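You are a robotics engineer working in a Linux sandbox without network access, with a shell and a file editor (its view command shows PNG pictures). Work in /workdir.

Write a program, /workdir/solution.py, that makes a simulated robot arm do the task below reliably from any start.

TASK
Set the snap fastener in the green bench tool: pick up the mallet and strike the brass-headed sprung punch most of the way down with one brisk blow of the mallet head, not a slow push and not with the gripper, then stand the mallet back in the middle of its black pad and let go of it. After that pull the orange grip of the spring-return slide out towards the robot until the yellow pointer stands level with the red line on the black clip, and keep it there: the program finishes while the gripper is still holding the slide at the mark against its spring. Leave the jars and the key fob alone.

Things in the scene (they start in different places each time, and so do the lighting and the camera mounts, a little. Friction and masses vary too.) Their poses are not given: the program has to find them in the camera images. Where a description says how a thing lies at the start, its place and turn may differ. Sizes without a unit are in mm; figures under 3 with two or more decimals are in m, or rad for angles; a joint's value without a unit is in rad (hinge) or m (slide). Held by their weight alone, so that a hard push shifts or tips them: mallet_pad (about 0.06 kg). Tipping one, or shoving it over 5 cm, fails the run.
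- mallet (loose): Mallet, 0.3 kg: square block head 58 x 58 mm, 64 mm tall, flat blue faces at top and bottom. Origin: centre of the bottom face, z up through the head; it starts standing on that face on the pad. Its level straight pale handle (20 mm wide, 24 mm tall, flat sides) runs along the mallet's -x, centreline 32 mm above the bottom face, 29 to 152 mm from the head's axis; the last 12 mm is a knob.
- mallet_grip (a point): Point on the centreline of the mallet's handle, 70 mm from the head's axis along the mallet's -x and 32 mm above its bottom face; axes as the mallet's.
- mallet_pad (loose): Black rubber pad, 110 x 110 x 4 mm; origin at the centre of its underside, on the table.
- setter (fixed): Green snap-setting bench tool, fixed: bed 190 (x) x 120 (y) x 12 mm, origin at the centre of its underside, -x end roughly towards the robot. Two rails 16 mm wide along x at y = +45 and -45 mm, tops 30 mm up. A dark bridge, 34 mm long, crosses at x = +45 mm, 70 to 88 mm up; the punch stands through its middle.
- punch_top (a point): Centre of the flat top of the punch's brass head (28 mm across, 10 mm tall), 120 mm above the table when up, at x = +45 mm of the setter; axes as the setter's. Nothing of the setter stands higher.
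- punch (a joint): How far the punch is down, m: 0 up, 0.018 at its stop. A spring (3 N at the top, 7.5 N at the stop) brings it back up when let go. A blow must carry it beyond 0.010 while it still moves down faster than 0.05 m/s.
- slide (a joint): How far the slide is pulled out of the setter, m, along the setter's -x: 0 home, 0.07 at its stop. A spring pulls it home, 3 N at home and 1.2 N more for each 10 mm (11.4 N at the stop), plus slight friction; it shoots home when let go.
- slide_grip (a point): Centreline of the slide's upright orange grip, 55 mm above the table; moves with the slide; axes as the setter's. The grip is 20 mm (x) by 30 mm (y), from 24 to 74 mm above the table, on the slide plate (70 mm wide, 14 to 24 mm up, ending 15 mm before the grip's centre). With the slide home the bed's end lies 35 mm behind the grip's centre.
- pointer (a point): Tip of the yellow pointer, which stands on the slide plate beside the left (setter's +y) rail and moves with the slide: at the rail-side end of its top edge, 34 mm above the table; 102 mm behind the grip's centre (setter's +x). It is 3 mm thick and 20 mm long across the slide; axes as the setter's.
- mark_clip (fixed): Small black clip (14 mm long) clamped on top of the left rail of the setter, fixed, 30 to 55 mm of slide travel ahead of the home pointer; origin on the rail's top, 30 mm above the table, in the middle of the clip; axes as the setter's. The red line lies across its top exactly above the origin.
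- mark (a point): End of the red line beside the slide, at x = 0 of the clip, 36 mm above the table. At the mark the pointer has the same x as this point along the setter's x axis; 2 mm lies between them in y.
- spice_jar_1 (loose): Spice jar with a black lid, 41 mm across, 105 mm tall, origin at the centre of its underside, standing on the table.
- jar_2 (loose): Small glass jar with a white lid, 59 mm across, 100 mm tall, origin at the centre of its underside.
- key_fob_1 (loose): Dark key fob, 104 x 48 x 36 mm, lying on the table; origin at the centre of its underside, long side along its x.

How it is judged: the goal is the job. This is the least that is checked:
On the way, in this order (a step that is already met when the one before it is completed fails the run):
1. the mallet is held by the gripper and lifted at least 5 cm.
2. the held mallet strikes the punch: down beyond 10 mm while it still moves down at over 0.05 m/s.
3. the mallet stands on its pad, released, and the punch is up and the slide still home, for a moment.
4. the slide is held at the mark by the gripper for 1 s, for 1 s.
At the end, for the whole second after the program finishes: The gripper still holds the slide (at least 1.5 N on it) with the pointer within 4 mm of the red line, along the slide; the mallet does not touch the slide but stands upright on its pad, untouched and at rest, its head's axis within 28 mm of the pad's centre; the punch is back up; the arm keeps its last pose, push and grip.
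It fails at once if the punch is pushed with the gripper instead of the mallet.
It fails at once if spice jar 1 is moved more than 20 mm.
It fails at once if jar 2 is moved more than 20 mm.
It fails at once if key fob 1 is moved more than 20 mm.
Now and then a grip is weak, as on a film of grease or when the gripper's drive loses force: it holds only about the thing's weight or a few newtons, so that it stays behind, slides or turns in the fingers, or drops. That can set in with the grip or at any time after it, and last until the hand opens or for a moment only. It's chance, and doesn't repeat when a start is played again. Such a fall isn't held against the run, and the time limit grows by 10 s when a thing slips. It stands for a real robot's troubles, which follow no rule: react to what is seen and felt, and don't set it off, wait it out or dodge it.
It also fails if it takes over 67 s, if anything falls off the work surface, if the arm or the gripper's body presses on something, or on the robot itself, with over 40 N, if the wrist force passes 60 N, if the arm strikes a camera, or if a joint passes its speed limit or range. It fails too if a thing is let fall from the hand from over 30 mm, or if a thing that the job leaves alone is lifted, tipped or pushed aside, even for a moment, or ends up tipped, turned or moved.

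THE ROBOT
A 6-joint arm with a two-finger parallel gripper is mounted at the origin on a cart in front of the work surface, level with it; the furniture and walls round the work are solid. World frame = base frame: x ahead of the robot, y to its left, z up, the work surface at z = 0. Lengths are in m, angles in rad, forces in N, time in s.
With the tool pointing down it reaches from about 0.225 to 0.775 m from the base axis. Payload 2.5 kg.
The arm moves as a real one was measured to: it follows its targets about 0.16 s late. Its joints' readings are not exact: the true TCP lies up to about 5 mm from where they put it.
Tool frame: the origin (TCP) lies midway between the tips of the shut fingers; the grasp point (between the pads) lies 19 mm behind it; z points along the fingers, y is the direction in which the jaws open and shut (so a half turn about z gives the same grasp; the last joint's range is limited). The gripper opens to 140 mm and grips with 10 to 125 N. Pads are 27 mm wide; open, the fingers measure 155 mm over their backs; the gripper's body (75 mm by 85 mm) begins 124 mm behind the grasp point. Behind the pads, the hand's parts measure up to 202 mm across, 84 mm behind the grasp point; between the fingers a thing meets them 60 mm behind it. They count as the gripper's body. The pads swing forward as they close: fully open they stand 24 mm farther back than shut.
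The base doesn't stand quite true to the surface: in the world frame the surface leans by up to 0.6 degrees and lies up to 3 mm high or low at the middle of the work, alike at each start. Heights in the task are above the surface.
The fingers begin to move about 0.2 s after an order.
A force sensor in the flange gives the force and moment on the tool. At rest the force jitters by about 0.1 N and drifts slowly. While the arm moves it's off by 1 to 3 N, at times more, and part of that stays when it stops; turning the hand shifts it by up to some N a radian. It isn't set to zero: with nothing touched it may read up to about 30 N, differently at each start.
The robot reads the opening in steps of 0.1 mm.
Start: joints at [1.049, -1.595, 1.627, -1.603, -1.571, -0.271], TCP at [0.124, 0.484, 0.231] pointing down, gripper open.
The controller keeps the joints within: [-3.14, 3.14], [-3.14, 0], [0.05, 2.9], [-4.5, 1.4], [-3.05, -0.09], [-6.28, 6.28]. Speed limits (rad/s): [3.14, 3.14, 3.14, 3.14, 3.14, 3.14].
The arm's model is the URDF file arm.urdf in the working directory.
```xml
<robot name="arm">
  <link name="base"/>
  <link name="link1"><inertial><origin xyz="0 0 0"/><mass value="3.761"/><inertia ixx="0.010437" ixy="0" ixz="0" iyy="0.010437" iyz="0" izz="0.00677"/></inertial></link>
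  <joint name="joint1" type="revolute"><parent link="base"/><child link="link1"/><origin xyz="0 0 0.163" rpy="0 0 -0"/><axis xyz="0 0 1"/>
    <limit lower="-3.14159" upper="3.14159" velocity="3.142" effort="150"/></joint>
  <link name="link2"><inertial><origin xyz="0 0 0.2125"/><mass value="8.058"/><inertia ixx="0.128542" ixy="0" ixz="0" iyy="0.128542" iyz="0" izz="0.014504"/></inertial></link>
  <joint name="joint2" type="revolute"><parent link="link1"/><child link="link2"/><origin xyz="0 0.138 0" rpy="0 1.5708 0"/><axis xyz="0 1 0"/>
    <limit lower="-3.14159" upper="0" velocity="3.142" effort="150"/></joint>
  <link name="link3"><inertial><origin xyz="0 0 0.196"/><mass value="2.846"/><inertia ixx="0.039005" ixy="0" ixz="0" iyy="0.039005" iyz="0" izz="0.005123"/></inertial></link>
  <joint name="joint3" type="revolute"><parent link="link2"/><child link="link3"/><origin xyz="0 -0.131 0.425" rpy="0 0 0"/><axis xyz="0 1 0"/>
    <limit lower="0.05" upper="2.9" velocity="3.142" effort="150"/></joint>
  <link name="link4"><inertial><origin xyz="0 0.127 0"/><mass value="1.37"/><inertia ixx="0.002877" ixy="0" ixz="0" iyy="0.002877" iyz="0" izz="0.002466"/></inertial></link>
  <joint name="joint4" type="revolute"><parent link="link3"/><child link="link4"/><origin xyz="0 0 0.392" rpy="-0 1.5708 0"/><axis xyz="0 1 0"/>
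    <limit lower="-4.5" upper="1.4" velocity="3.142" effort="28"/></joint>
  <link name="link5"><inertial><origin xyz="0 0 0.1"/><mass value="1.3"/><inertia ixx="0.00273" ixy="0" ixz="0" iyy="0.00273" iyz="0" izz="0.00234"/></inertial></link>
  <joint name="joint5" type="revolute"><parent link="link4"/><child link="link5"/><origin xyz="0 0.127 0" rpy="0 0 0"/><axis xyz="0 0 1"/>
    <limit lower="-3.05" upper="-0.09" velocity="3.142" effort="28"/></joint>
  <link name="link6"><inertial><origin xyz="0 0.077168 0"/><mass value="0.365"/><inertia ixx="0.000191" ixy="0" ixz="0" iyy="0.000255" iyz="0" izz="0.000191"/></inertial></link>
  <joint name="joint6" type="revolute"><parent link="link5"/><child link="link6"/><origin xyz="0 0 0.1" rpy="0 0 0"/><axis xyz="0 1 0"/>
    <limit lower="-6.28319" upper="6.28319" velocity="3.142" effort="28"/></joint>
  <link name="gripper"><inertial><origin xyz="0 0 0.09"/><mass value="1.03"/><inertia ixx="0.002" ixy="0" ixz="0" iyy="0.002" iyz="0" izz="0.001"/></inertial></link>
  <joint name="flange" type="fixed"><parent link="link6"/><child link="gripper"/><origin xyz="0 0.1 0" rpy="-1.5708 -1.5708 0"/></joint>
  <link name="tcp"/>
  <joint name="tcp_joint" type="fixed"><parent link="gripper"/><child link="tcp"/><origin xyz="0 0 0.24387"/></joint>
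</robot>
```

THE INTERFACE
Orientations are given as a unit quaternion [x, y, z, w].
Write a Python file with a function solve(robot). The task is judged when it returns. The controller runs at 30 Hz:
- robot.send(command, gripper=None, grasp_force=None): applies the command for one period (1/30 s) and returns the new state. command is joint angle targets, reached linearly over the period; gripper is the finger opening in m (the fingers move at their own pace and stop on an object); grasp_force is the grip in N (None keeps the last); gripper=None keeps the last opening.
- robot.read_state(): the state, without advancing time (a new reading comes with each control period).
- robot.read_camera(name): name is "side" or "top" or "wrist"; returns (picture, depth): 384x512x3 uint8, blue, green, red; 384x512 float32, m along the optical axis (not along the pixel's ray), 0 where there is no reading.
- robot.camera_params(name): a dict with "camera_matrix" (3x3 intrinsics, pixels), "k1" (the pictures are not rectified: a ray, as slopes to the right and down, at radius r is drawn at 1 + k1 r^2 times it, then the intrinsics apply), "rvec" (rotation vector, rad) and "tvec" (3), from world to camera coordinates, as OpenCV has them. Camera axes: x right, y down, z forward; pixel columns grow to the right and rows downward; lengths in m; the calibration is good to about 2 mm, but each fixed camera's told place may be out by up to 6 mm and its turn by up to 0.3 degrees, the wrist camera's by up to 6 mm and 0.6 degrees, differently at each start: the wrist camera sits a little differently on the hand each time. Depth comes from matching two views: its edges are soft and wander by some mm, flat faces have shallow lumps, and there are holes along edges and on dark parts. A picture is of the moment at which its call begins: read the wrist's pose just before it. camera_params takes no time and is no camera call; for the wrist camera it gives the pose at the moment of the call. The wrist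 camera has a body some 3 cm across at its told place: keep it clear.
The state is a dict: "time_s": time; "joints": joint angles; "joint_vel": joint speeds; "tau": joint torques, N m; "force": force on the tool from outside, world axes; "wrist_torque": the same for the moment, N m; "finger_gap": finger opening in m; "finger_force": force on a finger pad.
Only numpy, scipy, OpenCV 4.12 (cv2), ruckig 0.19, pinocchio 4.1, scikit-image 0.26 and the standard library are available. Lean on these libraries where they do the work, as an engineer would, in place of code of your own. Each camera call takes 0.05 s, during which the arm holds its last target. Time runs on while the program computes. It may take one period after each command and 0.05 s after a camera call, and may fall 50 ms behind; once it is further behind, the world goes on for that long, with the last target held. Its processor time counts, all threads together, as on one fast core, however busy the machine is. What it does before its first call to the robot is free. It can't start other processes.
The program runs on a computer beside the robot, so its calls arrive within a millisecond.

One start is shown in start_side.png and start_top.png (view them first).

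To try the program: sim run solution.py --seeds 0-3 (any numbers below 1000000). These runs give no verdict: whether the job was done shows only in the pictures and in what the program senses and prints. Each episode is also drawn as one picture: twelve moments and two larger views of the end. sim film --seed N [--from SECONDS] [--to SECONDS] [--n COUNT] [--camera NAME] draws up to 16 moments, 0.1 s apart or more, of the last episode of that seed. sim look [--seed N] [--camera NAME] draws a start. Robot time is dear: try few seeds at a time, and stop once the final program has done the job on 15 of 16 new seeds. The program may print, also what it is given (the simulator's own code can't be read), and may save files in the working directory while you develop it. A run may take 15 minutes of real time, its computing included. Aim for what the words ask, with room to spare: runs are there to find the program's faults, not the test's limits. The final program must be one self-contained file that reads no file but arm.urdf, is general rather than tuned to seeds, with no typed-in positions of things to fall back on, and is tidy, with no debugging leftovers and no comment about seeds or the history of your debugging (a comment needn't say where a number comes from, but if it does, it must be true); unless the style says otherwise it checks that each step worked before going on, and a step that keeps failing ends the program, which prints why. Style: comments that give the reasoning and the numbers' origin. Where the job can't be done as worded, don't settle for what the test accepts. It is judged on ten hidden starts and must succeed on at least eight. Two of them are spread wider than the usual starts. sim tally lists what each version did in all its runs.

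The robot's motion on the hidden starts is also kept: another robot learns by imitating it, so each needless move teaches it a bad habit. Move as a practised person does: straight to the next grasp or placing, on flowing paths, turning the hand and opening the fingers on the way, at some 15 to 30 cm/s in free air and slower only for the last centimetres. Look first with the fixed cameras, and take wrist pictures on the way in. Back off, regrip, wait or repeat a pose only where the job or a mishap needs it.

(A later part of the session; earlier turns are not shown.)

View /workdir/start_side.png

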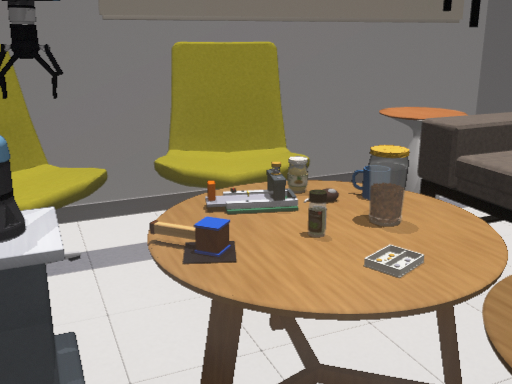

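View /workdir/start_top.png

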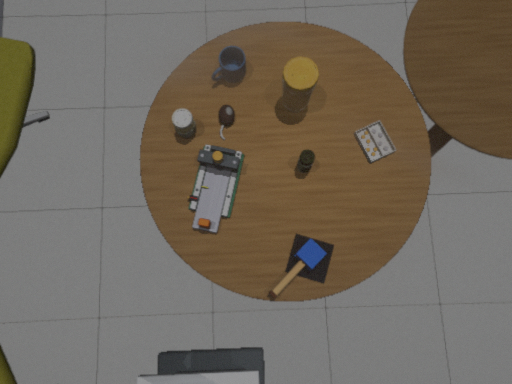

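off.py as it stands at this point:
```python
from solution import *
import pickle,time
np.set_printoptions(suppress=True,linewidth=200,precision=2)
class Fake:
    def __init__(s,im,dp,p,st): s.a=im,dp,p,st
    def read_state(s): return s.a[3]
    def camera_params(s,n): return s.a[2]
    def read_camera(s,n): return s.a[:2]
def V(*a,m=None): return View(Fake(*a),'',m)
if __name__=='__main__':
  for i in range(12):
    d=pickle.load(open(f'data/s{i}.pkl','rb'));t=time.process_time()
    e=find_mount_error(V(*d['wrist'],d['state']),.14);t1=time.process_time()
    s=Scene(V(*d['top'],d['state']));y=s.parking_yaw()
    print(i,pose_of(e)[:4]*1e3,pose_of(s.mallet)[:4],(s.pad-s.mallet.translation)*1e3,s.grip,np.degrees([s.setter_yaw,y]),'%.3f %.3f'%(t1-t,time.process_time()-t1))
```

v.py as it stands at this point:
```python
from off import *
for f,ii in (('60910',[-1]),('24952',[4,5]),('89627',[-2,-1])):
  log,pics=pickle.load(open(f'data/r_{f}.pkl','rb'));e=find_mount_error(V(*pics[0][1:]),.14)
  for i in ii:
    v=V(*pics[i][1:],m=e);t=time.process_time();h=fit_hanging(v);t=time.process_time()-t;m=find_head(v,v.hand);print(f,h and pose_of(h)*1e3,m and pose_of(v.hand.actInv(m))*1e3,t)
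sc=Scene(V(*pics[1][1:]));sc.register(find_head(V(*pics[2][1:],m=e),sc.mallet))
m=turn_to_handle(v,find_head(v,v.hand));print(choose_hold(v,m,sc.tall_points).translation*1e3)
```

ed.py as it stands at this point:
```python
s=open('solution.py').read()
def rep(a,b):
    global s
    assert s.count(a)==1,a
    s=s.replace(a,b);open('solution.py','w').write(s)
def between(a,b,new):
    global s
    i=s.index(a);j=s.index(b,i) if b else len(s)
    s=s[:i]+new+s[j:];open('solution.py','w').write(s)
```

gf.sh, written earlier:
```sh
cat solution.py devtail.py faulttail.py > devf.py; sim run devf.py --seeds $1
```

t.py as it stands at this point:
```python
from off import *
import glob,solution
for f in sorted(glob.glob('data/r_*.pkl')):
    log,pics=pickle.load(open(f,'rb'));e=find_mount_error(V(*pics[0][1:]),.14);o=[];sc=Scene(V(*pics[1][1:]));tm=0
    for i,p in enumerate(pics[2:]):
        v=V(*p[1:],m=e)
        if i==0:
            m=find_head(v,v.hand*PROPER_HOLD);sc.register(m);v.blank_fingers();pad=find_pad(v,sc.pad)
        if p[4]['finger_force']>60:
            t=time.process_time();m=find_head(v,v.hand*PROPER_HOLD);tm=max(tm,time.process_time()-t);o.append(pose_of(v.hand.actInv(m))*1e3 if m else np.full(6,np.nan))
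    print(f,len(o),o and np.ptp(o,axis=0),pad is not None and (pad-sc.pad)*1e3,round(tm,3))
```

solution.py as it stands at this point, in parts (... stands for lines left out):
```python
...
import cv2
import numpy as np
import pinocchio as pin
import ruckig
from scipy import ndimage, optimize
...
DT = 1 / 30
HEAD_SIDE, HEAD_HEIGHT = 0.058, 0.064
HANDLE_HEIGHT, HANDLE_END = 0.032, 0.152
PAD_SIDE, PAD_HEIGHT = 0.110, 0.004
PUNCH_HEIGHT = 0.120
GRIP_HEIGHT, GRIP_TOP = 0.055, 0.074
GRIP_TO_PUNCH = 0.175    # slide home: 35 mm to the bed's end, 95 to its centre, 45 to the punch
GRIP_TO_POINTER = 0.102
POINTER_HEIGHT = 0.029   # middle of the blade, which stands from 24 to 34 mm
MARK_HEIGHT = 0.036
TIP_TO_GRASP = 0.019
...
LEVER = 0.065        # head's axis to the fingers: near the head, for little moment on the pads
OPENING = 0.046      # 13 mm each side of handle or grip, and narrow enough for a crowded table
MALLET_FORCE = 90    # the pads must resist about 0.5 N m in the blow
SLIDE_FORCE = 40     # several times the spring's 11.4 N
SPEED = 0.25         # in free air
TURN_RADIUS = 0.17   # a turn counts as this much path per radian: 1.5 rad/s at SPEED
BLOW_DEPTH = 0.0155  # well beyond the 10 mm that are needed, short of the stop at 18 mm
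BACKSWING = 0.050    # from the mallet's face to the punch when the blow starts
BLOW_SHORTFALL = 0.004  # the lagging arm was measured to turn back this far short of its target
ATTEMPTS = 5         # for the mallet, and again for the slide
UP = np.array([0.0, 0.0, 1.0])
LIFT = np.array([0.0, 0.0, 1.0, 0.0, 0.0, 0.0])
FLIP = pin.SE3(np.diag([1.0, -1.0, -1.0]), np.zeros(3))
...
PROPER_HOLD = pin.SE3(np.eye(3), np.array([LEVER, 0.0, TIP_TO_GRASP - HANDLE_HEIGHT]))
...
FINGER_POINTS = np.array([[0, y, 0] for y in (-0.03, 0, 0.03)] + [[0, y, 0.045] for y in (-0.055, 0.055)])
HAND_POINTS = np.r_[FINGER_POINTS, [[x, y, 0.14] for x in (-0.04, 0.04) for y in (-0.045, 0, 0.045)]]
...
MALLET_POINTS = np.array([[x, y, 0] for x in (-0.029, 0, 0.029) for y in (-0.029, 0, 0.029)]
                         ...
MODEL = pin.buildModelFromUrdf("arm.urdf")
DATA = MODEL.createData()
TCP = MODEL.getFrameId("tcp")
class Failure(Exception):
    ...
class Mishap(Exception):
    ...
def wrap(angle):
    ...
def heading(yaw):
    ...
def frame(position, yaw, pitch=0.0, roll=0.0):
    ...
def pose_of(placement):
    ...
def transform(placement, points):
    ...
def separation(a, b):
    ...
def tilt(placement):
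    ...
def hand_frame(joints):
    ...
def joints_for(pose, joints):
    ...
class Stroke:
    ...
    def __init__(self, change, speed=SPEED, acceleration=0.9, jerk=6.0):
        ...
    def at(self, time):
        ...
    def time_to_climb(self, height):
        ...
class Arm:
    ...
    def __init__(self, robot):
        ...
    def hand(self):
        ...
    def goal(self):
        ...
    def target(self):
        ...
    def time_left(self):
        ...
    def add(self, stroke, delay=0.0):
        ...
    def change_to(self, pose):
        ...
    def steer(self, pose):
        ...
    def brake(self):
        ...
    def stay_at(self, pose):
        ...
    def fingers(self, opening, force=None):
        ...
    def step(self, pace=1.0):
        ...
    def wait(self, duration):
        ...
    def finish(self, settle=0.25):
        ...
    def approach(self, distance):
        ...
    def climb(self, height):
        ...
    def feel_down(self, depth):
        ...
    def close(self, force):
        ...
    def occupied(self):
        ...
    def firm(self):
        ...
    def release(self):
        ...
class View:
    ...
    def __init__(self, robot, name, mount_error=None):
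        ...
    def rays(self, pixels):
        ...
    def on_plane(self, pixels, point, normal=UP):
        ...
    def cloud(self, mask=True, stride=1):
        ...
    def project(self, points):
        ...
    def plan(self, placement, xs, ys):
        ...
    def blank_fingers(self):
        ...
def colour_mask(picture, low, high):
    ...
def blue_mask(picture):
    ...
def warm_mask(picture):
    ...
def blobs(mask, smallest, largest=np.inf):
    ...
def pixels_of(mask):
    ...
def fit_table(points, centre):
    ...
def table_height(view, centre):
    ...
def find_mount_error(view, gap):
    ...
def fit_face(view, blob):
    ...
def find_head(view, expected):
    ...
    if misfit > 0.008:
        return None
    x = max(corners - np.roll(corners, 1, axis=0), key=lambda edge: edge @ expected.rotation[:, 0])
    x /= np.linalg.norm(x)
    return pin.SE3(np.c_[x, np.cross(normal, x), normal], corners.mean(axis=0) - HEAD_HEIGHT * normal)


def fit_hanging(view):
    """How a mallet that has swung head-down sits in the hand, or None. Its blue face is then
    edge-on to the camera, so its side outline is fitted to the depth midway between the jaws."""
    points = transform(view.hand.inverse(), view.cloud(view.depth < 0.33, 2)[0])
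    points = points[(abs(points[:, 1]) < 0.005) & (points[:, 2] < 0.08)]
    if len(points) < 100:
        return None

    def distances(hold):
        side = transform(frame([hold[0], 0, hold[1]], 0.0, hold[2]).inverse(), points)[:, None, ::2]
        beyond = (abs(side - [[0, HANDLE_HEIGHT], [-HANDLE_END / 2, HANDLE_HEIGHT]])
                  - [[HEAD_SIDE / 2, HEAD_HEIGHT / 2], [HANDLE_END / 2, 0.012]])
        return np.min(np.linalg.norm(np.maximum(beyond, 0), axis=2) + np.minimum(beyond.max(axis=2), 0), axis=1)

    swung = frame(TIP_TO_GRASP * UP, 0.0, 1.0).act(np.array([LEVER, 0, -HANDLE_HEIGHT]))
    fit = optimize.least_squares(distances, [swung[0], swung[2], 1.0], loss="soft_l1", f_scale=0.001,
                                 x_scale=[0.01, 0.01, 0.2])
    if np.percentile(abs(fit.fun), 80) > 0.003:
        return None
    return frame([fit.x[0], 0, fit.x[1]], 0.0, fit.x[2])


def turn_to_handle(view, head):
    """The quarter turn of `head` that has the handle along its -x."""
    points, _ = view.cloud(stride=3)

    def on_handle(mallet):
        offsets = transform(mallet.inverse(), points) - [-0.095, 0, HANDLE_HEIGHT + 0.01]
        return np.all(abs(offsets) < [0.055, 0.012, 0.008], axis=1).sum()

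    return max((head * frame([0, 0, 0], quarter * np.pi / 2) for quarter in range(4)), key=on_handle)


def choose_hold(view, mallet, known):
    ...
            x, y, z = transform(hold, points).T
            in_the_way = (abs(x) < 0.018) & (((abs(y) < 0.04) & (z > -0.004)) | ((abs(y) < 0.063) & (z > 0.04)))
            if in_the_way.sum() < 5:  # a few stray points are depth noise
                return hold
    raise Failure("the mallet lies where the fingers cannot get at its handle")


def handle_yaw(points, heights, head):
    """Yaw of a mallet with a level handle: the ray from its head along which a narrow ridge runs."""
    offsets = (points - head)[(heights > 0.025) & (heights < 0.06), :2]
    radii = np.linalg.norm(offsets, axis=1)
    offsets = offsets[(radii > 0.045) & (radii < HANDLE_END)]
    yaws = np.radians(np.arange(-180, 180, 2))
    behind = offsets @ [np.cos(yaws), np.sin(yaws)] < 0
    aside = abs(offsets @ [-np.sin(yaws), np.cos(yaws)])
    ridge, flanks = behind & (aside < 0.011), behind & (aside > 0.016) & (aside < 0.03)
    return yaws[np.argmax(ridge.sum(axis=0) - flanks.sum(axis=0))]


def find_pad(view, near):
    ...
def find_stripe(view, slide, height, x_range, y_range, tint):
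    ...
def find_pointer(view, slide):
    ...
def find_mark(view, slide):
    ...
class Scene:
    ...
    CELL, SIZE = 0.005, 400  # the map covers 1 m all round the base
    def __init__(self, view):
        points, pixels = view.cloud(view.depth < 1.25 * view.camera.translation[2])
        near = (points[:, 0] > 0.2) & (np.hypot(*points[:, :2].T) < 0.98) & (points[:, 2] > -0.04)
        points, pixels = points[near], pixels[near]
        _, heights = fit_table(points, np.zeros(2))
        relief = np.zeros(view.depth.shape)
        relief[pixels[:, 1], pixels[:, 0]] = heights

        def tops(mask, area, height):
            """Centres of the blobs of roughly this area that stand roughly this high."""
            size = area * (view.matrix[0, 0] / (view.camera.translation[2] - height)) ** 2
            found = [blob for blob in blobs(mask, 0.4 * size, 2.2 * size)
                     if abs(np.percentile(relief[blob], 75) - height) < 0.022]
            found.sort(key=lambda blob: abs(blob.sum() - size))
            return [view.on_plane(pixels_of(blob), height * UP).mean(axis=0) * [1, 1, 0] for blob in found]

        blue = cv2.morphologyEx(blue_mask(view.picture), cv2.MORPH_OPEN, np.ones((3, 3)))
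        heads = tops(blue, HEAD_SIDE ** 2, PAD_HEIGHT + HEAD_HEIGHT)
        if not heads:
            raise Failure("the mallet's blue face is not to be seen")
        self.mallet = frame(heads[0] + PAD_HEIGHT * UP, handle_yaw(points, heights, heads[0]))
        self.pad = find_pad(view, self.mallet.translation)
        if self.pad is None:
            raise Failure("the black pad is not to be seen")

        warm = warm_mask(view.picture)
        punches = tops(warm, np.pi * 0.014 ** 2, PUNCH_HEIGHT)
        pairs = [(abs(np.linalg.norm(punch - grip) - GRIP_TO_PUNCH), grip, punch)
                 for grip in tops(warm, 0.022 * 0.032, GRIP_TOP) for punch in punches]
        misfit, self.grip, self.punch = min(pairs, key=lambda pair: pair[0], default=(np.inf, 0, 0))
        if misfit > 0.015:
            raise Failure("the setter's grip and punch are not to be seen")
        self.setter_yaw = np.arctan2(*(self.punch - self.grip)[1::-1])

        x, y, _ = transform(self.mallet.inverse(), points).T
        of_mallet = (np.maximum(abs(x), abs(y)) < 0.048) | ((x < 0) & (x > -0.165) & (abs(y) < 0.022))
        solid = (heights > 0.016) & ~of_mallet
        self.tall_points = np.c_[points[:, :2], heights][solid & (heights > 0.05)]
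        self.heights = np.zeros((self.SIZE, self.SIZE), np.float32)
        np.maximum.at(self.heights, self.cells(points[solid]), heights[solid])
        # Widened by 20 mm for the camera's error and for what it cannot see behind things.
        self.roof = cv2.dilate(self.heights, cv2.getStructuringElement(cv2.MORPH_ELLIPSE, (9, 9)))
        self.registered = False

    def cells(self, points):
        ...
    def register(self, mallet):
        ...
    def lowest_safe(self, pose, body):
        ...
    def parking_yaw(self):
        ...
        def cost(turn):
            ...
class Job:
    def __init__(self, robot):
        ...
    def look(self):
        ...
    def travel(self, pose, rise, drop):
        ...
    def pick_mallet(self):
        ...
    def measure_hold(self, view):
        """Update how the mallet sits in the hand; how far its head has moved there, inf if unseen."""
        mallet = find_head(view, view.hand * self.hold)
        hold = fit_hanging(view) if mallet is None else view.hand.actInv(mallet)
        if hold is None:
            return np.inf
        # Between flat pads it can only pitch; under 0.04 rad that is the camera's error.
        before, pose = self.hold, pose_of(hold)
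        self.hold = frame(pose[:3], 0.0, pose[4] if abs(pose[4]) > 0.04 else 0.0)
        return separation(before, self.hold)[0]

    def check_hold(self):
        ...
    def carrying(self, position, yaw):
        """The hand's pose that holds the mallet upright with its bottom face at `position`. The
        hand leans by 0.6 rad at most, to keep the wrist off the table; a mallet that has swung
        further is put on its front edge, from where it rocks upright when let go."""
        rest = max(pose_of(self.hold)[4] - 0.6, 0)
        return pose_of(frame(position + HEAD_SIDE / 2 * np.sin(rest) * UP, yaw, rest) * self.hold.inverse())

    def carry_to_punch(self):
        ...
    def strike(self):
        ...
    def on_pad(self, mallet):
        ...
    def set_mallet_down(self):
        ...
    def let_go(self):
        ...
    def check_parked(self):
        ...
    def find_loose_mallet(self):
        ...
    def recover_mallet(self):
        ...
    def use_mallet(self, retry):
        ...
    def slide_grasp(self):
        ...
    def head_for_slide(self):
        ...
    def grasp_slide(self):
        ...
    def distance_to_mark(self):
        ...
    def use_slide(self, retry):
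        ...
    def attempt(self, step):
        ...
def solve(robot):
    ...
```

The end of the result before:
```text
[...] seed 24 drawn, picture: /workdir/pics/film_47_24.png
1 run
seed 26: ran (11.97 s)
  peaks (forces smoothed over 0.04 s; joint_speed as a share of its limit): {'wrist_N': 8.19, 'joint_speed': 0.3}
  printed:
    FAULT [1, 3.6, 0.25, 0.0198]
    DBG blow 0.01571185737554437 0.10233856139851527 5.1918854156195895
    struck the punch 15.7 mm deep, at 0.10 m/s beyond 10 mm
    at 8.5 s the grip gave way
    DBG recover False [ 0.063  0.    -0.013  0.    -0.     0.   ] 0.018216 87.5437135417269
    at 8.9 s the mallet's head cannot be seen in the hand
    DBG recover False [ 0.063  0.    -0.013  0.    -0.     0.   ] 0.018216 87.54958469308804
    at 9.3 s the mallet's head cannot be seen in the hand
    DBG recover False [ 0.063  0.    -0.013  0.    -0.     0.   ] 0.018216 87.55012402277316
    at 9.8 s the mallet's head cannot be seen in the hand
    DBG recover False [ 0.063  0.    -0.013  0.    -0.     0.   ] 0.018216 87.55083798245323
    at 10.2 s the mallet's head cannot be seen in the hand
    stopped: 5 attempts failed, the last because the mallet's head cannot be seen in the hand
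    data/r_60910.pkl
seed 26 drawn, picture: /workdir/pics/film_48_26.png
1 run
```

```bash
cd /workdir; cat > v.py <<'E'
from off import *
o=[]
for f,i in (('60910',-1),('24952',4),('89627',-1)):
    log,pics=pickle.load(open(f'data/r_{f}.pkl','rb'));e=find_mount_error(V(*pics[0][1:]),.14)
    v=V(*pics[i][1:],m=e);P=transform(v.hand.inverse(), v.cloud(v.depth < 0.33, 2)[0]);P=P[abs(P[:,1])<.005]
    im=np.full((512,512,3),255,np.uint8)
    for p in P: cv2.circle(im,(int(240+p[0]*2000),int(280-p[2]*2000)),1,(0,0,0))
    cv2.circle(im,(240,280),3,(0,0,255));o.append(np.vstack([v.picture,im]))
cv2.imwrite('pics/a.png',np.hstack(o))
E
python3 v.py
```

View /workdir/pics/a.png

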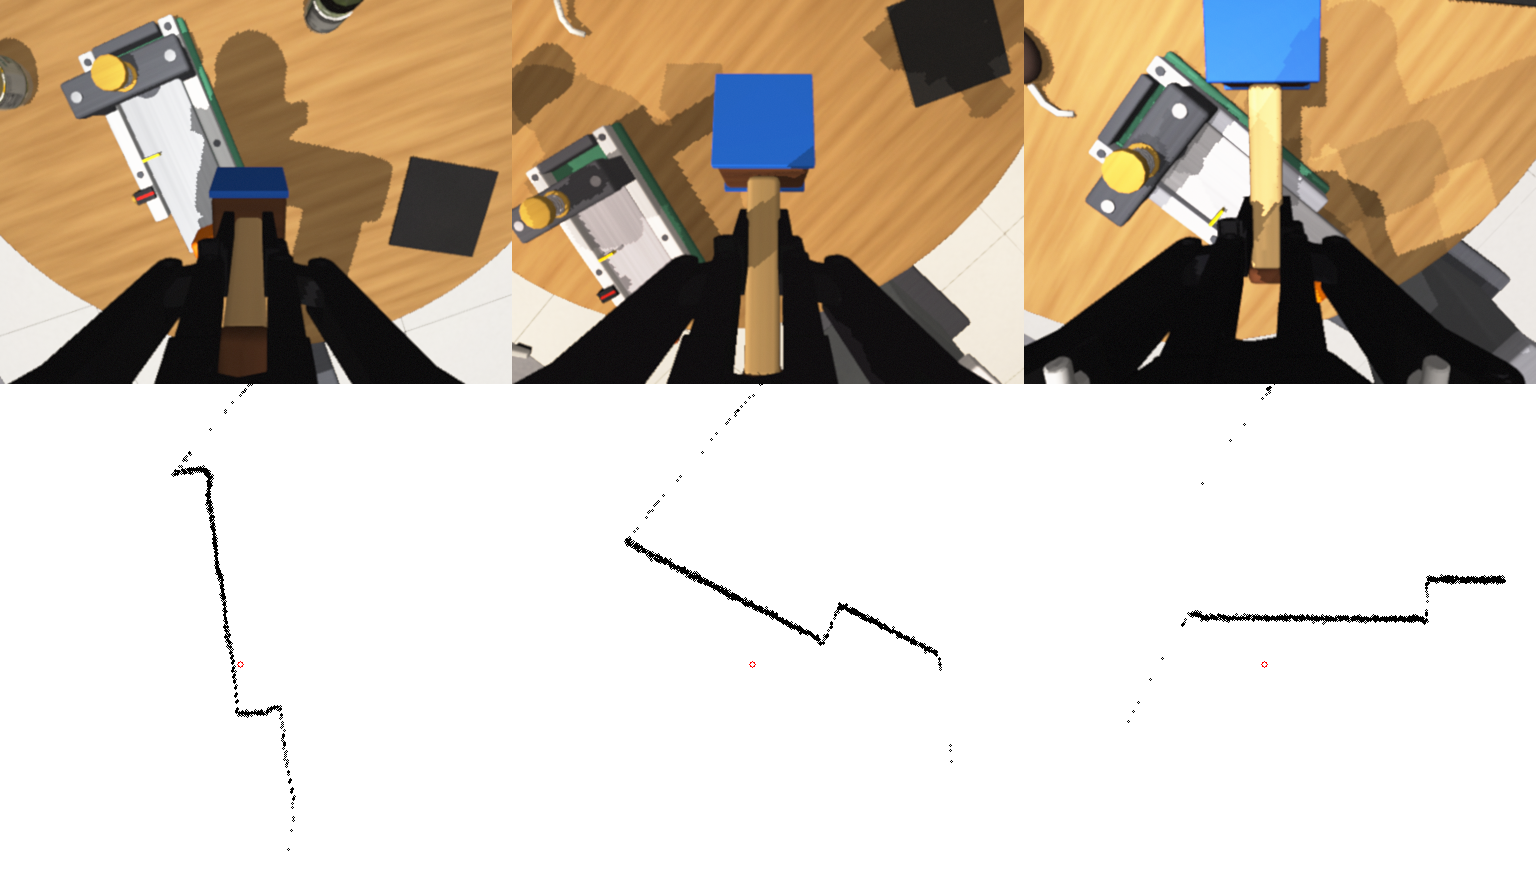

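```bash
cd /workdir; python3 - <<'E'
from ed import *
between("def fit_hanging(","def turn_to_handle(",'''def fit_profile(view):
    """How the mallet sits in the hand when its blue face is edge-on or partly out of the picture,
    or None. Its upper outline is fitted to the depth seen midway between the jaws."""
    points = transform(view.hand.inverse(), view.cloud(view.depth < 0.3, 4)[0])
    points = points[(abs(points[:, 1]) < 0.005) & (points[:, 2] < 0.09)]
    if len(points) < 60:
        return None
    # Centres and half lengths in the mallet's x and z: handle's top, head's back, head's top.
    centres = [[-0.0905, 0.044], [-0.029, 0.054], [0, 0.064]]
    halves = [[0.0615, 0], [0, 0.01], [0.029, 0]]

    def hold(lever, height, pitch):
        return frame(TIP_TO_GRASP * UP, 0.0, pitch) * frame([lever, 0, -height], 0.0)

    def distances(values):
        side = transform(hold(*values).inverse(), points)[:, None, ::2]
        return np.linalg.norm(np.maximum(abs(side - centres) - halves, 0), axis=2).min(axis=1)

    guesses = [(lever, HANDLE_HEIGHT, pitch) for lever in (0.065, 0.085, 0.11) for pitch in np.arange(-0.2, 1.7, 0.2)]
    guess = min(guesses, key=lambda values: np.minimum(distances(values), 0.02).sum())
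    fit = optimize.least_squares(distances, guess, loss="cauchy", f_scale=0.002, x_scale=[1, 1, 20], max_nfev=30)
    return hold(*fit.x) if np.percentile(fit.fun, 70) < 0.002 else None


''')
rep("fit_hanging(view) if","fit_profile(view) if")
between('''        """The hand's pose that holds the mallet upright''',"        return pose_of(frame(position + HEAD",'''        """The hand's pose that holds the mallet upright with its bottom face at `position`. To
        keep the wrist off the table, one that has swung far is put on its front edge instead;
        it rocks upright from tilts below atan(29 / 32) = 0.74 rad."""
        rest = np.clip(pose_of(self.hold)[4] - 0.6, 0, 0.55)
''')
E
cat > v.py <<'E'
from off import *
for f,ii in (('60910',[3,4,-1]),('24952',[4,5]),('89627',[-5,-1])):
  log,pics=pickle.load(open(f'data/r_{f}.pkl','rb'));e=find_mount_error(V(*pics[0][1:]),.14)
  for i in ii:
    v=V(*pics[i][1:],m=e);t=time.process_time();h=fit_profile(v);t=time.process_time()-t;m=find_head(v,v.hand);print(f,h and pose_of(h)*1e3,m and pose_of(v.hand.actInv(m))*1e3,round(t,3))
E
python3 v.py
```

```text
60910 [ 64.36   0.   -12.86   0.    15.6    0.  ] [ 62.66  -0.16 -12.76   4.04  14.78  -0.18] 0.009
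60910 [ 60.62   0.   -12.77   0.    13.5    0.  ] [ 62.82  -0.06 -12.77   3.87  13.12   1.65] 0.011
60910 [ -39.65    0.    -60.33    0.   1429.41    0.  ] None 0.008
24952 [ 41.75   0.   -40.95   0.   466.43   0.  ] [ 40.32   0.09 -40.19   1.81 464.38  -1.95] 0.008
24952 [ 41.87   0.   -41.02   0.   467.29   0.  ] [ 40.18  -0.23 -40.2    3.48 466.95  -2.38] 0.008
89627 None [ 102.72    9.39 -134.8    27.36   33.69    1.09] 0.001
89627 [110.1    0.   -21.91   0.     9.9    0.  ] None 0.01
```

```bash
cd /workdir; sh gf.sh 24; sh gf.sh 26
```

```text
seed 24: ran (21.78 s)
  peaks (forces smoothed over 0.04 s; joint_speed as a share of its limit): {'wrist_N': 8.29, 'joint_speed': 0.28}
  printed:
    FAULT [1, 1.3, 99, 0.0205]
    at 6.4 s the grip gave way
    DBG recover True [ 0.07   0.026 -0.169  0.     0.095  0.   ] 0.020562 0.0
    DBG found [ 0.593 -0.244  0.003 -0.943  0.1   -0.001] 7.15
    DBG blow 0.015665835533503758 0.1021187874488792 4.585619622860257
    struck the punch 15.7 mm deep, at 0.10 m/s beyond 10 mm
    DBG parked [-0.002 -0.002  0.   ] None
    at 14.7 s the mallet is not seen standing in the middle of its pad
    DBG found [ 0.48  -0.441  0.002 -0.099  0.008  0.007] 15.1333
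    holding the slide 0.6 mm from the mark
    data/r_89627.pkl
seed 24 drawn, picture: /workdir/pics/film_49_24.png
1 run
seed 26: ran (22.98 s)
  peaks (forces smoothed over 0.04 s; joint_speed as a share of its limit): {'wrist_N': 8.19, 'joint_speed': 0.3}
  printed:
    FAULT [1, 3.6, 0.25, 0.0198]
    DBG blow 0.01571185737554437 0.10233856139851527 5.1918854156195895
    struck the punch 15.7 mm deep, at 0.10 m/s beyond 10 mm
    at 8.5 s the grip gave way
    DBG recover True [-0.04   0.    -0.06   0.     1.428  0.   ] 0.018216 87.5437135417269
    DBG found [ 0.446 -0.392  0.008  0.024  0.363 -0.004] 15.1667
    at 15.2 s the mallet is not where it was expected
    DBG found [ 0.441 -0.391 -0.001  0.032 -0.002  0.009] 15.6667
    holding the slide 0.4 mm from the mark
    data/r_60910.pkl
seed 26 drawn, picture: /workdir/pics/film_50_26.png
1 run
```

View /workdir/pics/film_50_26.png

```bash
cd /workdir; sed -n '/^# -* the job/,$p' solution.py; wc -l solution.py
```

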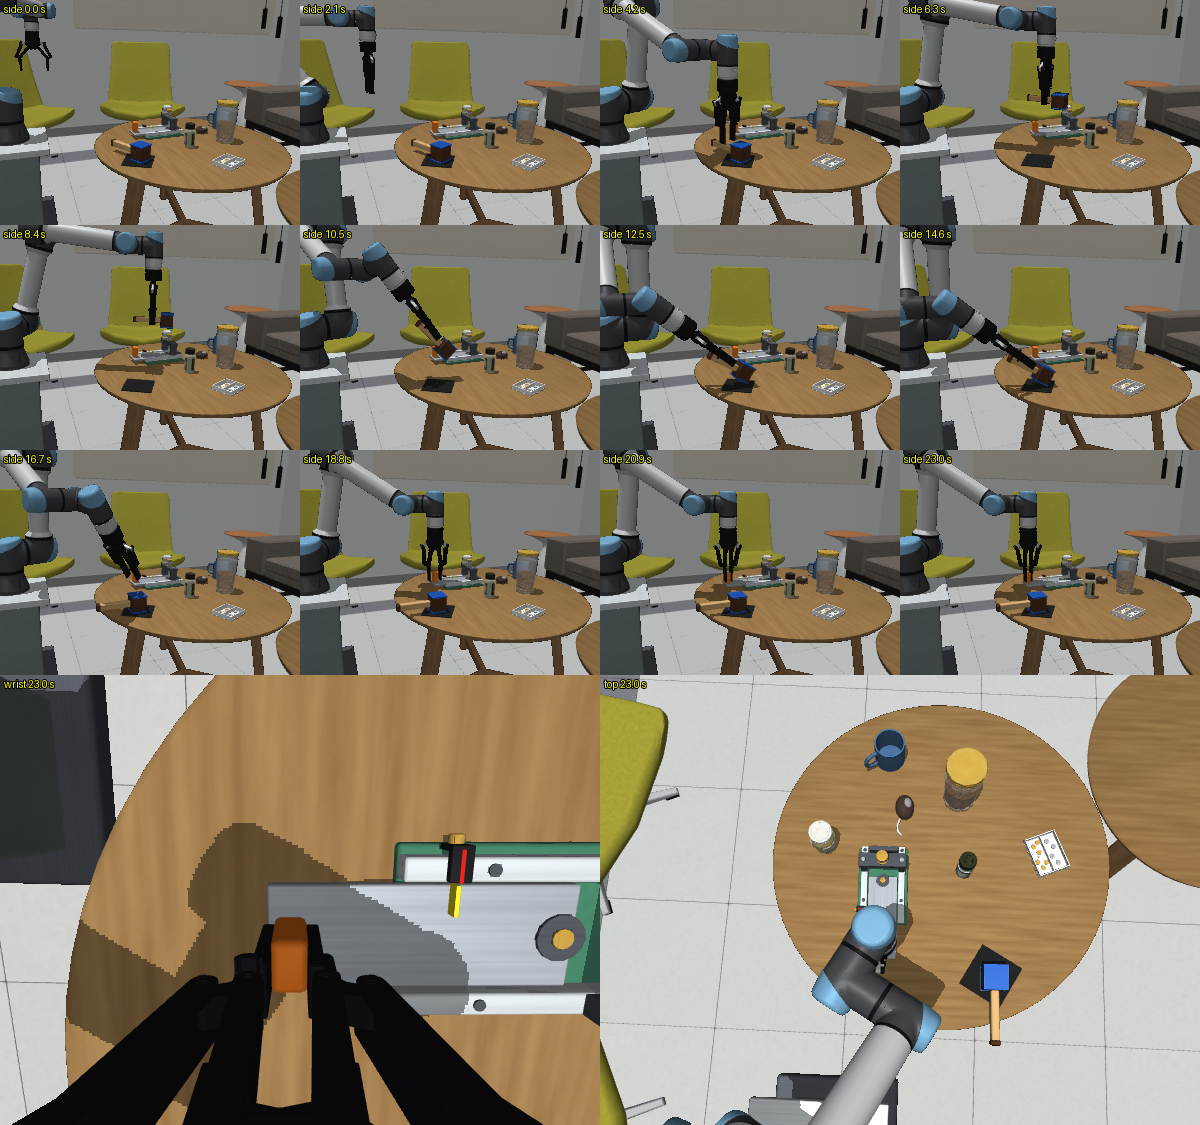

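```text
# ---------------------------------------------------------------- the job

class Job:
    def __init__(self, robot):
        self.robot = robot
        self.arm = Arm(robot)
        self.mount_error = find_mount_error(View(robot, "wrist"), self.arm.state["finger_gap"])
        self.scene = Scene(View(robot, "top"))
        self.parking_yaw = self.scene.parking_yaw()
        self.mallet = self.scene.mallet  # where it last stood
        self.hold = None                 # the mallet in the hand frame, while it is held
        self.next_hold = PROPER_HOLD
        self.slide = None                # on the table under the home grip, axes as the setter's
        self.struck = False

    def look(self):
        return View(self.robot, "wrist", self.mount_error)

    def travel(self, pose, rise, drop):
        """Start one arc to `pose`: up, across and down, overlapped as far as the things below
        allow. The first `rise` and the last `drop` of it stay upright."""
        arm, start = self.arm, self.arm.goal
        body = HAND_POINTS
        if self.hold is not None:
            body = np.r_[body, transform(self.hold, MALLET_POINTS)]
        change = arm.change_to(pose)
        shares = np.linspace(0, 1, 50)
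        floor = np.array([self.scene.lowest_safe(start + share * change, body) for share in shares])
        bend = 0.025  # spare height over which the corners are rounded
        first = max(start[2] + (rise + bend if rise else 0), floor.max())
        last = max(pose[2] + (drop + bend if drop else 0), floor.max())
        up, down = Stroke((first - start[2]) * LIFT, 0.18), Stroke((pose[2] - last) * LIFT, 0.18, 0.5, 3.0)
        across = Stroke(change - up.change - down.change)
        floor = np.interp(across.shares, shares, floor)
        length = np.linalg.norm(change[:2]) + TURN_RADIUS * np.linalg.norm(change[3:])
        left, arriving = across.shares * length > 0.004, (1 - across.shares) * length > 0.004
        lead = up.time_to_climb(np.maximum(floor - start[2], rise or -1)) - across.times
        trail = down.time_to_climb(np.maximum(floor - pose[2], drop or -1)) + across.times
        delay = np.max(lead[left], initial=0)
        end = delay + np.max(trail[arriving], initial=across.duration)
        arm.add(up)
        arm.add(across, delay)
        arm.add(down, max(end - down.duration, up.duration))

    # ---- the mallet

    def pick_mallet(self):
        arm = self.arm
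        arm.fingers(OPENING, MALLET_FORCE)
        grasp = pose_of(self.mallet * self.next_hold.inverse())
        if np.linalg.norm((grasp - arm.goal)[:2]) < 0.008:  # the open fingers still flank the handle
            arm.steer(grasp)
        else:  # the fingertips stay above the head for as long as they move sideways
            self.travel(grasp, max(grasp[2] + 0.06 - arm.goal[2], 0), 0.085)
        arm.approach(0.115)
        mallet = find_head(self.look(), self.mallet)
        if mallet is None or np.any(np.greater(separation(mallet, self.mallet), (0.025, 0.2))):
            raise Mishap("the mallet is not where it was expected")
        self.scene.register(mallet)
        if tilt(mallet) < 0.06:  # it stands flat, and the measured tilt is only depth noise
            mallet = frame(mallet.act(HEAD_HEIGHT * UP) - HEAD_HEIGHT * UP, pose_of(mallet)[3])
        self.mallet = mallet
        arm.steer(pose_of(mallet * self.next_hold.inverse()))
        arm.finish(0.0)  # no settling: the fingers start later than the arm lags
        self.hold = self.next_hold
        arm.close(MALLET_FORCE)

    def measure_hold(self, view):
        """Update how the mallet sits in the hand; how far its head has moved there, inf if unseen."""
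        mallet = find_head(view, view.hand * self.hold)
        hold = fit_profile(view) if mallet is None else view.hand.actInv(mallet)
        if hold is None:
            return np.inf
        # Between flat pads it can only pitch; under 0.04 rad that is the camera's error.
        before, pose = self.hold, pose_of(hold)
        self.hold = frame(pose[:3], 0.0, pose[4] if abs(pose[4]) > 0.04 else 0.0)
        return separation(before, self.hold)[0]

    def check_hold(self):
        """Take a picture on the way, make sure the mallet has stayed put, and return the picture."""
        view = self.look()
        if self.measure_hold(view) > 0.01:
            raise Mishap("the mallet moved in the fingers")
        return view

    def carrying(self, position, yaw):
        """The hand's pose that holds the mallet upright with its bottom face at `position`. To
        keep the wrist off the table, one that has swung far is put on its front edge instead;
        it rocks upright from tilts below atan(29 / 32) = 0.74 rad."""
        rest = np.clip(pose_of(self.hold)[4] - 0.6, 0, 0.55)
        return pose_of(frame(position + HEAD_SIDE / 2 * np.sin(rest) * UP, yaw, rest) * self.hold.inverse())

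    def carry_to_punch(self):
        arm, punch = self.arm, self.scene.punch
        yaw = arm.goal[3] + wrap(self.parking_yaw - arm.goal[3]) / 2  # half the turn on each leg
        poised = punch + (PUNCH_HEIGHT + BACKSWING) * UP
        low = (arm.hand * self.hold).translation[2] < self.mallet.translation[2] + 0.02
        self.travel(self.carrying(poised, yaw), 0.03 if low else 0, 0)
        if low:
            arm.climb(0.025)
            self.check_hold()
        arm.approach(0.06)
        # Mallet and table in one picture: the errors of the arm and the camera's mount cancel.
        table = table_height(self.check_hold(), punch)
        arm.steer(self.carrying(poised + table * UP, yaw))
        arm.finish(0.0)

    def strike(self):
        """One blow and its rebound. It is over too soon for feedback, so it is checked afterwards."""
        arm = self.arm
        contact = arm.goal[2] - BACKSWING
        swing = (BACKSWING + BLOW_DEPTH + BLOW_SHORTFALL) * LIFT
        down, up = (Stroke(sign * swing, 0.3, 2.2, 30.0) for sign in (-1, 1))
        arm.add(down)
        arm.add(up, down.duration)
        arm.watch_grip = False  # stopping half-way would leave the mallet leaning on the punch
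        samples = []
        while arm.time_left > 0.05:
            arm.step()
            samples.append([arm.state["time_s"], contact - arm.hand.translation[2], arm.state["force"][2],
                            arm.firm()])
        times, depth, force, firm = np.array(samples).T
        speed = np.gradient(depth, times)
        force -= 1.33 * np.gradient(speed, times)  # inertia of gripper (1.03 kg) and mallet (0.3 kg)
        deep = depth > 0.010
        # Beyond 10 mm the spring pushes with over 5.5 N; the sensor may be 3 N off.
        self.struck = (deep.any() and speed[deep].max() > 0.05 and firm[deep & (speed > 0)].all()
                       and force[deep].mean() - np.median(force[depth < -0.003]) > 2.5)
        print("DBG blow", depth.max(), speed[deep].max(), force[deep].mean() - np.median(force[depth < -0.003]))
        if not self.struck:
            raise Mishap("the blow was not felt to carry the punch down")
        print(f"struck the punch {1000 * depth.max():.1f} mm deep, "
              f"at {speed[deep].max():.2f} m/s beyond 10 mm")
        arm.watch_grip = True
        self.check_hold()

    def on_pad(self, mallet):
        """Upright near the pad's middle (half the 28 mm allowed), its handle out of the way."""
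        distance, angle = separation(mallet, frame(self.scene.pad, self.parking_yaw))
        return distance < 0.014 and angle < 0.15 and tilt(mallet) < 0.08

    def set_mallet_down(self):
        arm, pad = self.arm, self.scene.pad
        hover = pad + 0.0015 * UP  # what the picture leaves uncertain is found by touch
        self.travel(self.carrying(hover, self.parking_yaw), 0, 0.03)
        arm.approach(0.08)
        table = table_height(self.check_hold(), pad)
        margin = 0.01 * tilt(self.hold)  # a face seen aslant is measured less well
        arm.steer(self.carrying(hover + (table + margin) * UP, self.parking_yaw))
        # A weak grip yields before the pad is felt, but by then the mallet stands on it as well.
        if not arm.feel_down(0.006 + 2 * margin) and arm.firm():
            raise Mishap("the pad was not felt under the mallet")
        self.let_go()

    def let_go(self):
        self.mallet, self.hold = self.arm.hand * self.hold, None
        self.arm.release()

    def check_parked(self):
        """Look back at the mallet while the hand rises from it."""
        self.arm.climb(0.025)
        view = self.look()
        mallet = find_head(view, self.mallet)
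        view.blank_fingers()
        pad = find_pad(view, self.scene.pad)
        print("DBG parked", pad is not None and (pad - self.scene.pad).round(4), mallet and separation(mallet, frame(self.scene.pad, self.parking_yaw)))
        if pad is not None:
            self.scene.pad = pad
        if mallet is None or not self.on_pad(mallet):
            raise Mishap("the mallet is not seen standing in the middle of its pad")

    def find_loose_mallet(self):
        """Look from where the hand is, and failing that from higher up and from several sides."""
        arm, yaw = self.arm, self.arm.goal[3]
        last_seen = frame(self.mallet.translation * [1, 1, 0], yaw)
        for offset in (None, (-0.1, 0, 0.22), (-0.17, 0, 0.22), (0, 0, 0.22)):
            if offset is not None:
                self.travel(pose_of(last_seen * frame(offset, 0.0)), max(0.12 - arm.goal[2], 0), 0)
                arm.finish()
            view = self.look()
            head = find_head(view, last_seen)
            if head is not None and tilt(head) < 0.8:
                self.mallet = turn_to_handle(view, head)
                self.next_hold = choose_hold(view, self.mallet, self.scene.tall_points)
                return
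        raise Failure("the mallet is not to be found lying with a blue face up")

    def recover_mallet(self):
        """Keep the mallet if it is still held well; else get it standing free and find it."""
        arm = self.arm
        if self.hold is not None and arm.occupied():
            seen = np.isfinite(self.measure_hold(self.look()))
            print("DBG recover", seen, pose_of(self.hold).round(3), arm.state["finger_gap"], arm.state["finger_force"])
            if arm.firm() and not seen:
                raise Mishap("the mallet's head cannot be seen in the hand")
            tips = self.hold.inverse().translation[2]  # they must still reach past the handle's middle
            if arm.firm() and tilt(self.hold) < 0.25 and tips < HANDLE_HEIGHT:
                arm.watch_grip = True
                return
            if transform(arm.hand * self.hold, MALLET_POINTS)[:, 2].min() > PAD_HEIGHT + 0.008:
                self.set_mallet_down()
        if self.hold is not None:
            self.let_go()
        self.find_loose_mallet()
        print("DBG found", pose_of(self.mallet).round(3), arm.state["time_s"])

    def use_mallet(self, retry):
        """Everything up to the mallet standing on its pad and the hand on its way to the slide."""
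        if retry:
            self.recover_mallet()
            if self.struck and self.hold is None and self.on_pad(self.mallet):
                self.head_for_slide()
                return
        if self.hold is None:
            self.pick_mallet()
        if not self.struck:
            self.carry_to_punch()
            self.strike()
        self.set_mallet_down()
        self.head_for_slide()
        self.check_parked()

    # ---- the slide

    def slide_grasp(self):
        """Jaws along the slide, so that a finger pulls from behind the grip, and the camera on
        the side of the mark. It is 1 mm out so that closing does not press the slide on its stop."""
        return pose_of(self.slide * frame([-0.001, 0, GRIP_HEIGHT - TIP_TO_GRASP], np.pi / 2))

    def head_for_slide(self):
        self.slide = frame(self.scene.grip, self.scene.setter_yaw)
        over_mallet = PAD_HEIGHT + HEAD_HEIGHT + 0.01
        self.travel(self.slide_grasp(), max(over_mallet - self.arm.goal[2], 0), 0.065)

    def grasp_slide(self):
        arm = self.arm
        arm.approach(0.095)
        view = self.look()
        self.slide.translation[2] = table_height(view, self.slide.translation)
        pointer = find_pointer(view, self.slide)
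        if pointer is None or abs(pointer - GRIP_TO_POINTER) > 0.015:
            raise Mishap("the pointer is not seen at its home")
        self.slide = self.slide * frame([pointer - GRIP_TO_POINTER, 0, 0], 0.0)
        arm.steer(self.slide_grasp())
        arm.finish(0.0)
        arm.close(SLIDE_FORCE)

    def distance_to_mark(self):
        view = self.look()
        pointer, mark = find_pointer(view, self.slide), find_mark(view, self.slide)
        if pointer is None or mark is None:
            raise Mishap("the pointer and the red line are not both to be seen")
        return pointer - mark

    def use_slide(self, retry):
        """Grip the slide, pull it to the mark and hold it there."""
        arm = self.arm
        if retry and arm.opening == 0 and not arm.firm():
            arm.steer(self.slide_grasp())  # lead it home, rather than let it shoot, and grip anew
            arm.finish(0.1)
            arm.release()
        if arm.opening > 0:
            self.grasp_slide()
        arm.watch_grip = True
        outward = np.r_[-heading(self.scene.setter_yaw), 0, 0, 0]
        distance = self.distance_to_mark()
        for _ in range(3):
            if abs(distance) > 0.0015:
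                arm.add(Stroke(distance * outward, 0.08, 0.3, 2.0))
                arm.finish(0.35)
                distance = self.distance_to_mark()
        arm.wait(1.3)  # the job asks for a second at the mark
        distance = max(abs(distance), abs(self.distance_to_mark()))
        if distance > 0.002:  # half the 4 mm allowed
            raise Mishap("the pointer does not stay at the red line")
        print(f"holding the slide {1000 * distance:.1f} mm from the mark")

    def attempt(self, step):
        for count in range(ATTEMPTS):
            try:
                return step(retry=count > 0)
            except Mishap as mishap:
                reason = str(mishap)
                print(f"at {self.arm.state['time_s']:.1f} s {reason}")
                self.arm.brake()
        raise Failure(f"{ATTEMPTS} attempts failed, the last because {reason}")


def solve(robot):
    try:
        job = Job(robot)
        job.attempt(job.use_mallet)
        job.attempt(job.use_slide)
    except Failure as failure:
        print("stopped:", failure)
926 solution.py
```

```bash
cd /workdir; cat > t2.py <<'E'
from off import *
import glob,sys
o=[]
for f in sorted(glob.glob('data/r_*.pkl')+glob.glob('data/s*.pkl')):
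    d=pickle.load(open(f,'rb'));a=list(d[1][1][1:]) if 'r_' in f else [*d['top'],d['state']]
    im=a[0];r=[]
    for g,b in ((1,0),(.7,0),(1.4,0),(1,35)):
        a[0]=cv2.convertScaleAbs(im,alpha=g,beta=b)
        try: s=Scene(V(*a));r.append(np.r_[pose_of(s.mallet)[[0,1,3]],s.pad[:2],s.grip[:2],s.punch[:2],s.setter_yaw])
        except Failure as e: print(f,g,b,e);r.append(np.full(10,np.nan))
    o.append(r)
o=np.array(o);np.save(sys.argv[1],o);print(len(o));print(np.nanmax(abs(o-np.load('data/old.npy')[:,:1]),0)*1e3)
E
python3 t2.py data/old.npy
sed -i '/print("DBG/d' solution.py
python3 - <<'E'
from ed import *
rep('''        self.find_loose_mallet()
''','''        arm.wait(0.3)  # it may still be rocking
        self.find_loose_mallet()
''')
rep('''        if np.linalg.norm((grasp - arm.goal)[:2]) < 0.008:  # the open fingers still flank the handle
''','''        change = arm.change_to(grasp)
        if np.linalg.norm(change[:2]) < 0.008 and abs(change[3]) < 0.2:  # still in line with the handle
''')
rep('''def handle_yaw(points, heights, head):
    """Yaw of a mallet with a level handle: the ray from its head along which a narrow ridge runs."""''','''def find_handle(points, heights, head):
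    """The best narrow ridge at handle height that runs out from `head`: its score, the mallet's yaw."""''')
rep('''    return yaws[np.argmax(ridge.sum(axis=0) - flanks.sum(axis=0))]
''','''    scores = ridge.sum(axis=0) - flanks.sum(axis=0)
    return scores.max(), yaws[scores.argmax()]
''')
between("            found = [blob for blob in blobs(mask","        self.pad = find_pad",'''            return [view.on_plane(pixels_of(blob), height * UP).mean(axis=0) * [1, 1, 0]
                    for blob in blobs((mask > 0) & raised, 0.4 * size, 2.2 * size)
                    if abs(np.percentile(relief[blob], 75) - height) < 0.022]

        blue = cv2.morphologyEx(blue_mask(view.picture), cv2.MORPH_OPEN, np.ones((3, 3)))
        heads = [(*find_handle(points, heights, head), head)
                 for head in tops(blue, HEAD_SIDE ** 2, PAD_HEIGHT + HEAD_HEIGHT)]
        score, yaw, head = max(heads, key=lambda found: found[0], default=(0, 0, 0))
        if score < 80:  # the handle covers some 300 pixels; other blue things have none
            raise Failure("the mallet is not to be seen")
        self.mallet = frame(head + PAD_HEIGHT * UP, yaw)
''')
rep('''pixels[:, 0]] = heights
''','''pixels[:, 0]] = heights
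        raised = (relief > 0.02) | (view.depth == 0)
''')
rep("        self.next_hold = PROPER_HOLD\n","        self.next_hold = PROPER_HOLD     # how it is to be gripped\n")
rep('''    guesses = [(lever, HANDLE_HEIGHT, pitch) for lever in (0.065, 0.085, 0.11) for''','''    guesses = [(lever, HANDLE_HEIGHT, pitch)
               for lever in (0.065, 0.085, 0.11) for''')
E
python3 t2.py data/new.npy; grep -E "^\s*(def|class) " solution.py | sort | uniq -d; grep -n -i -E "dbg|seed|pickle" solution.py; wc -l solution.py
```

```text
34
[[ 0.    0.    0.    0.    0.    0.    0.    0.    0.    0.  ]
 [ 1.51  0.58 34.91  2.05  2.2   1.99  2.57  2.01  1.47 10.02]
 [ 0.97  0.97 34.91  2.11  2.    0.14  0.17  0.52  0.35  1.7 ]
 [ 2.64  0.8  34.91  2.1   1.99  0.64  1.1   1.92  1.08  6.23]]
34
[[ 1.71  0.82 34.91  1.53  2.04  0.4   0.3   0.    0.    2.2 ]
 [ 1.9   0.58 34.91  2.07  2.2   1.99  2.57  2.01  1.47 10.02]
 [ 1.88  1.26 34.91  1.81  2.11  0.4   0.3   0.52  0.35  2.2 ]
 [ 2.42  0.66 34.91  2.15  1.93  0.64  1.1   1.92  1.08  6.23]]
    def __init__(self, robot):
928 solution.py
```

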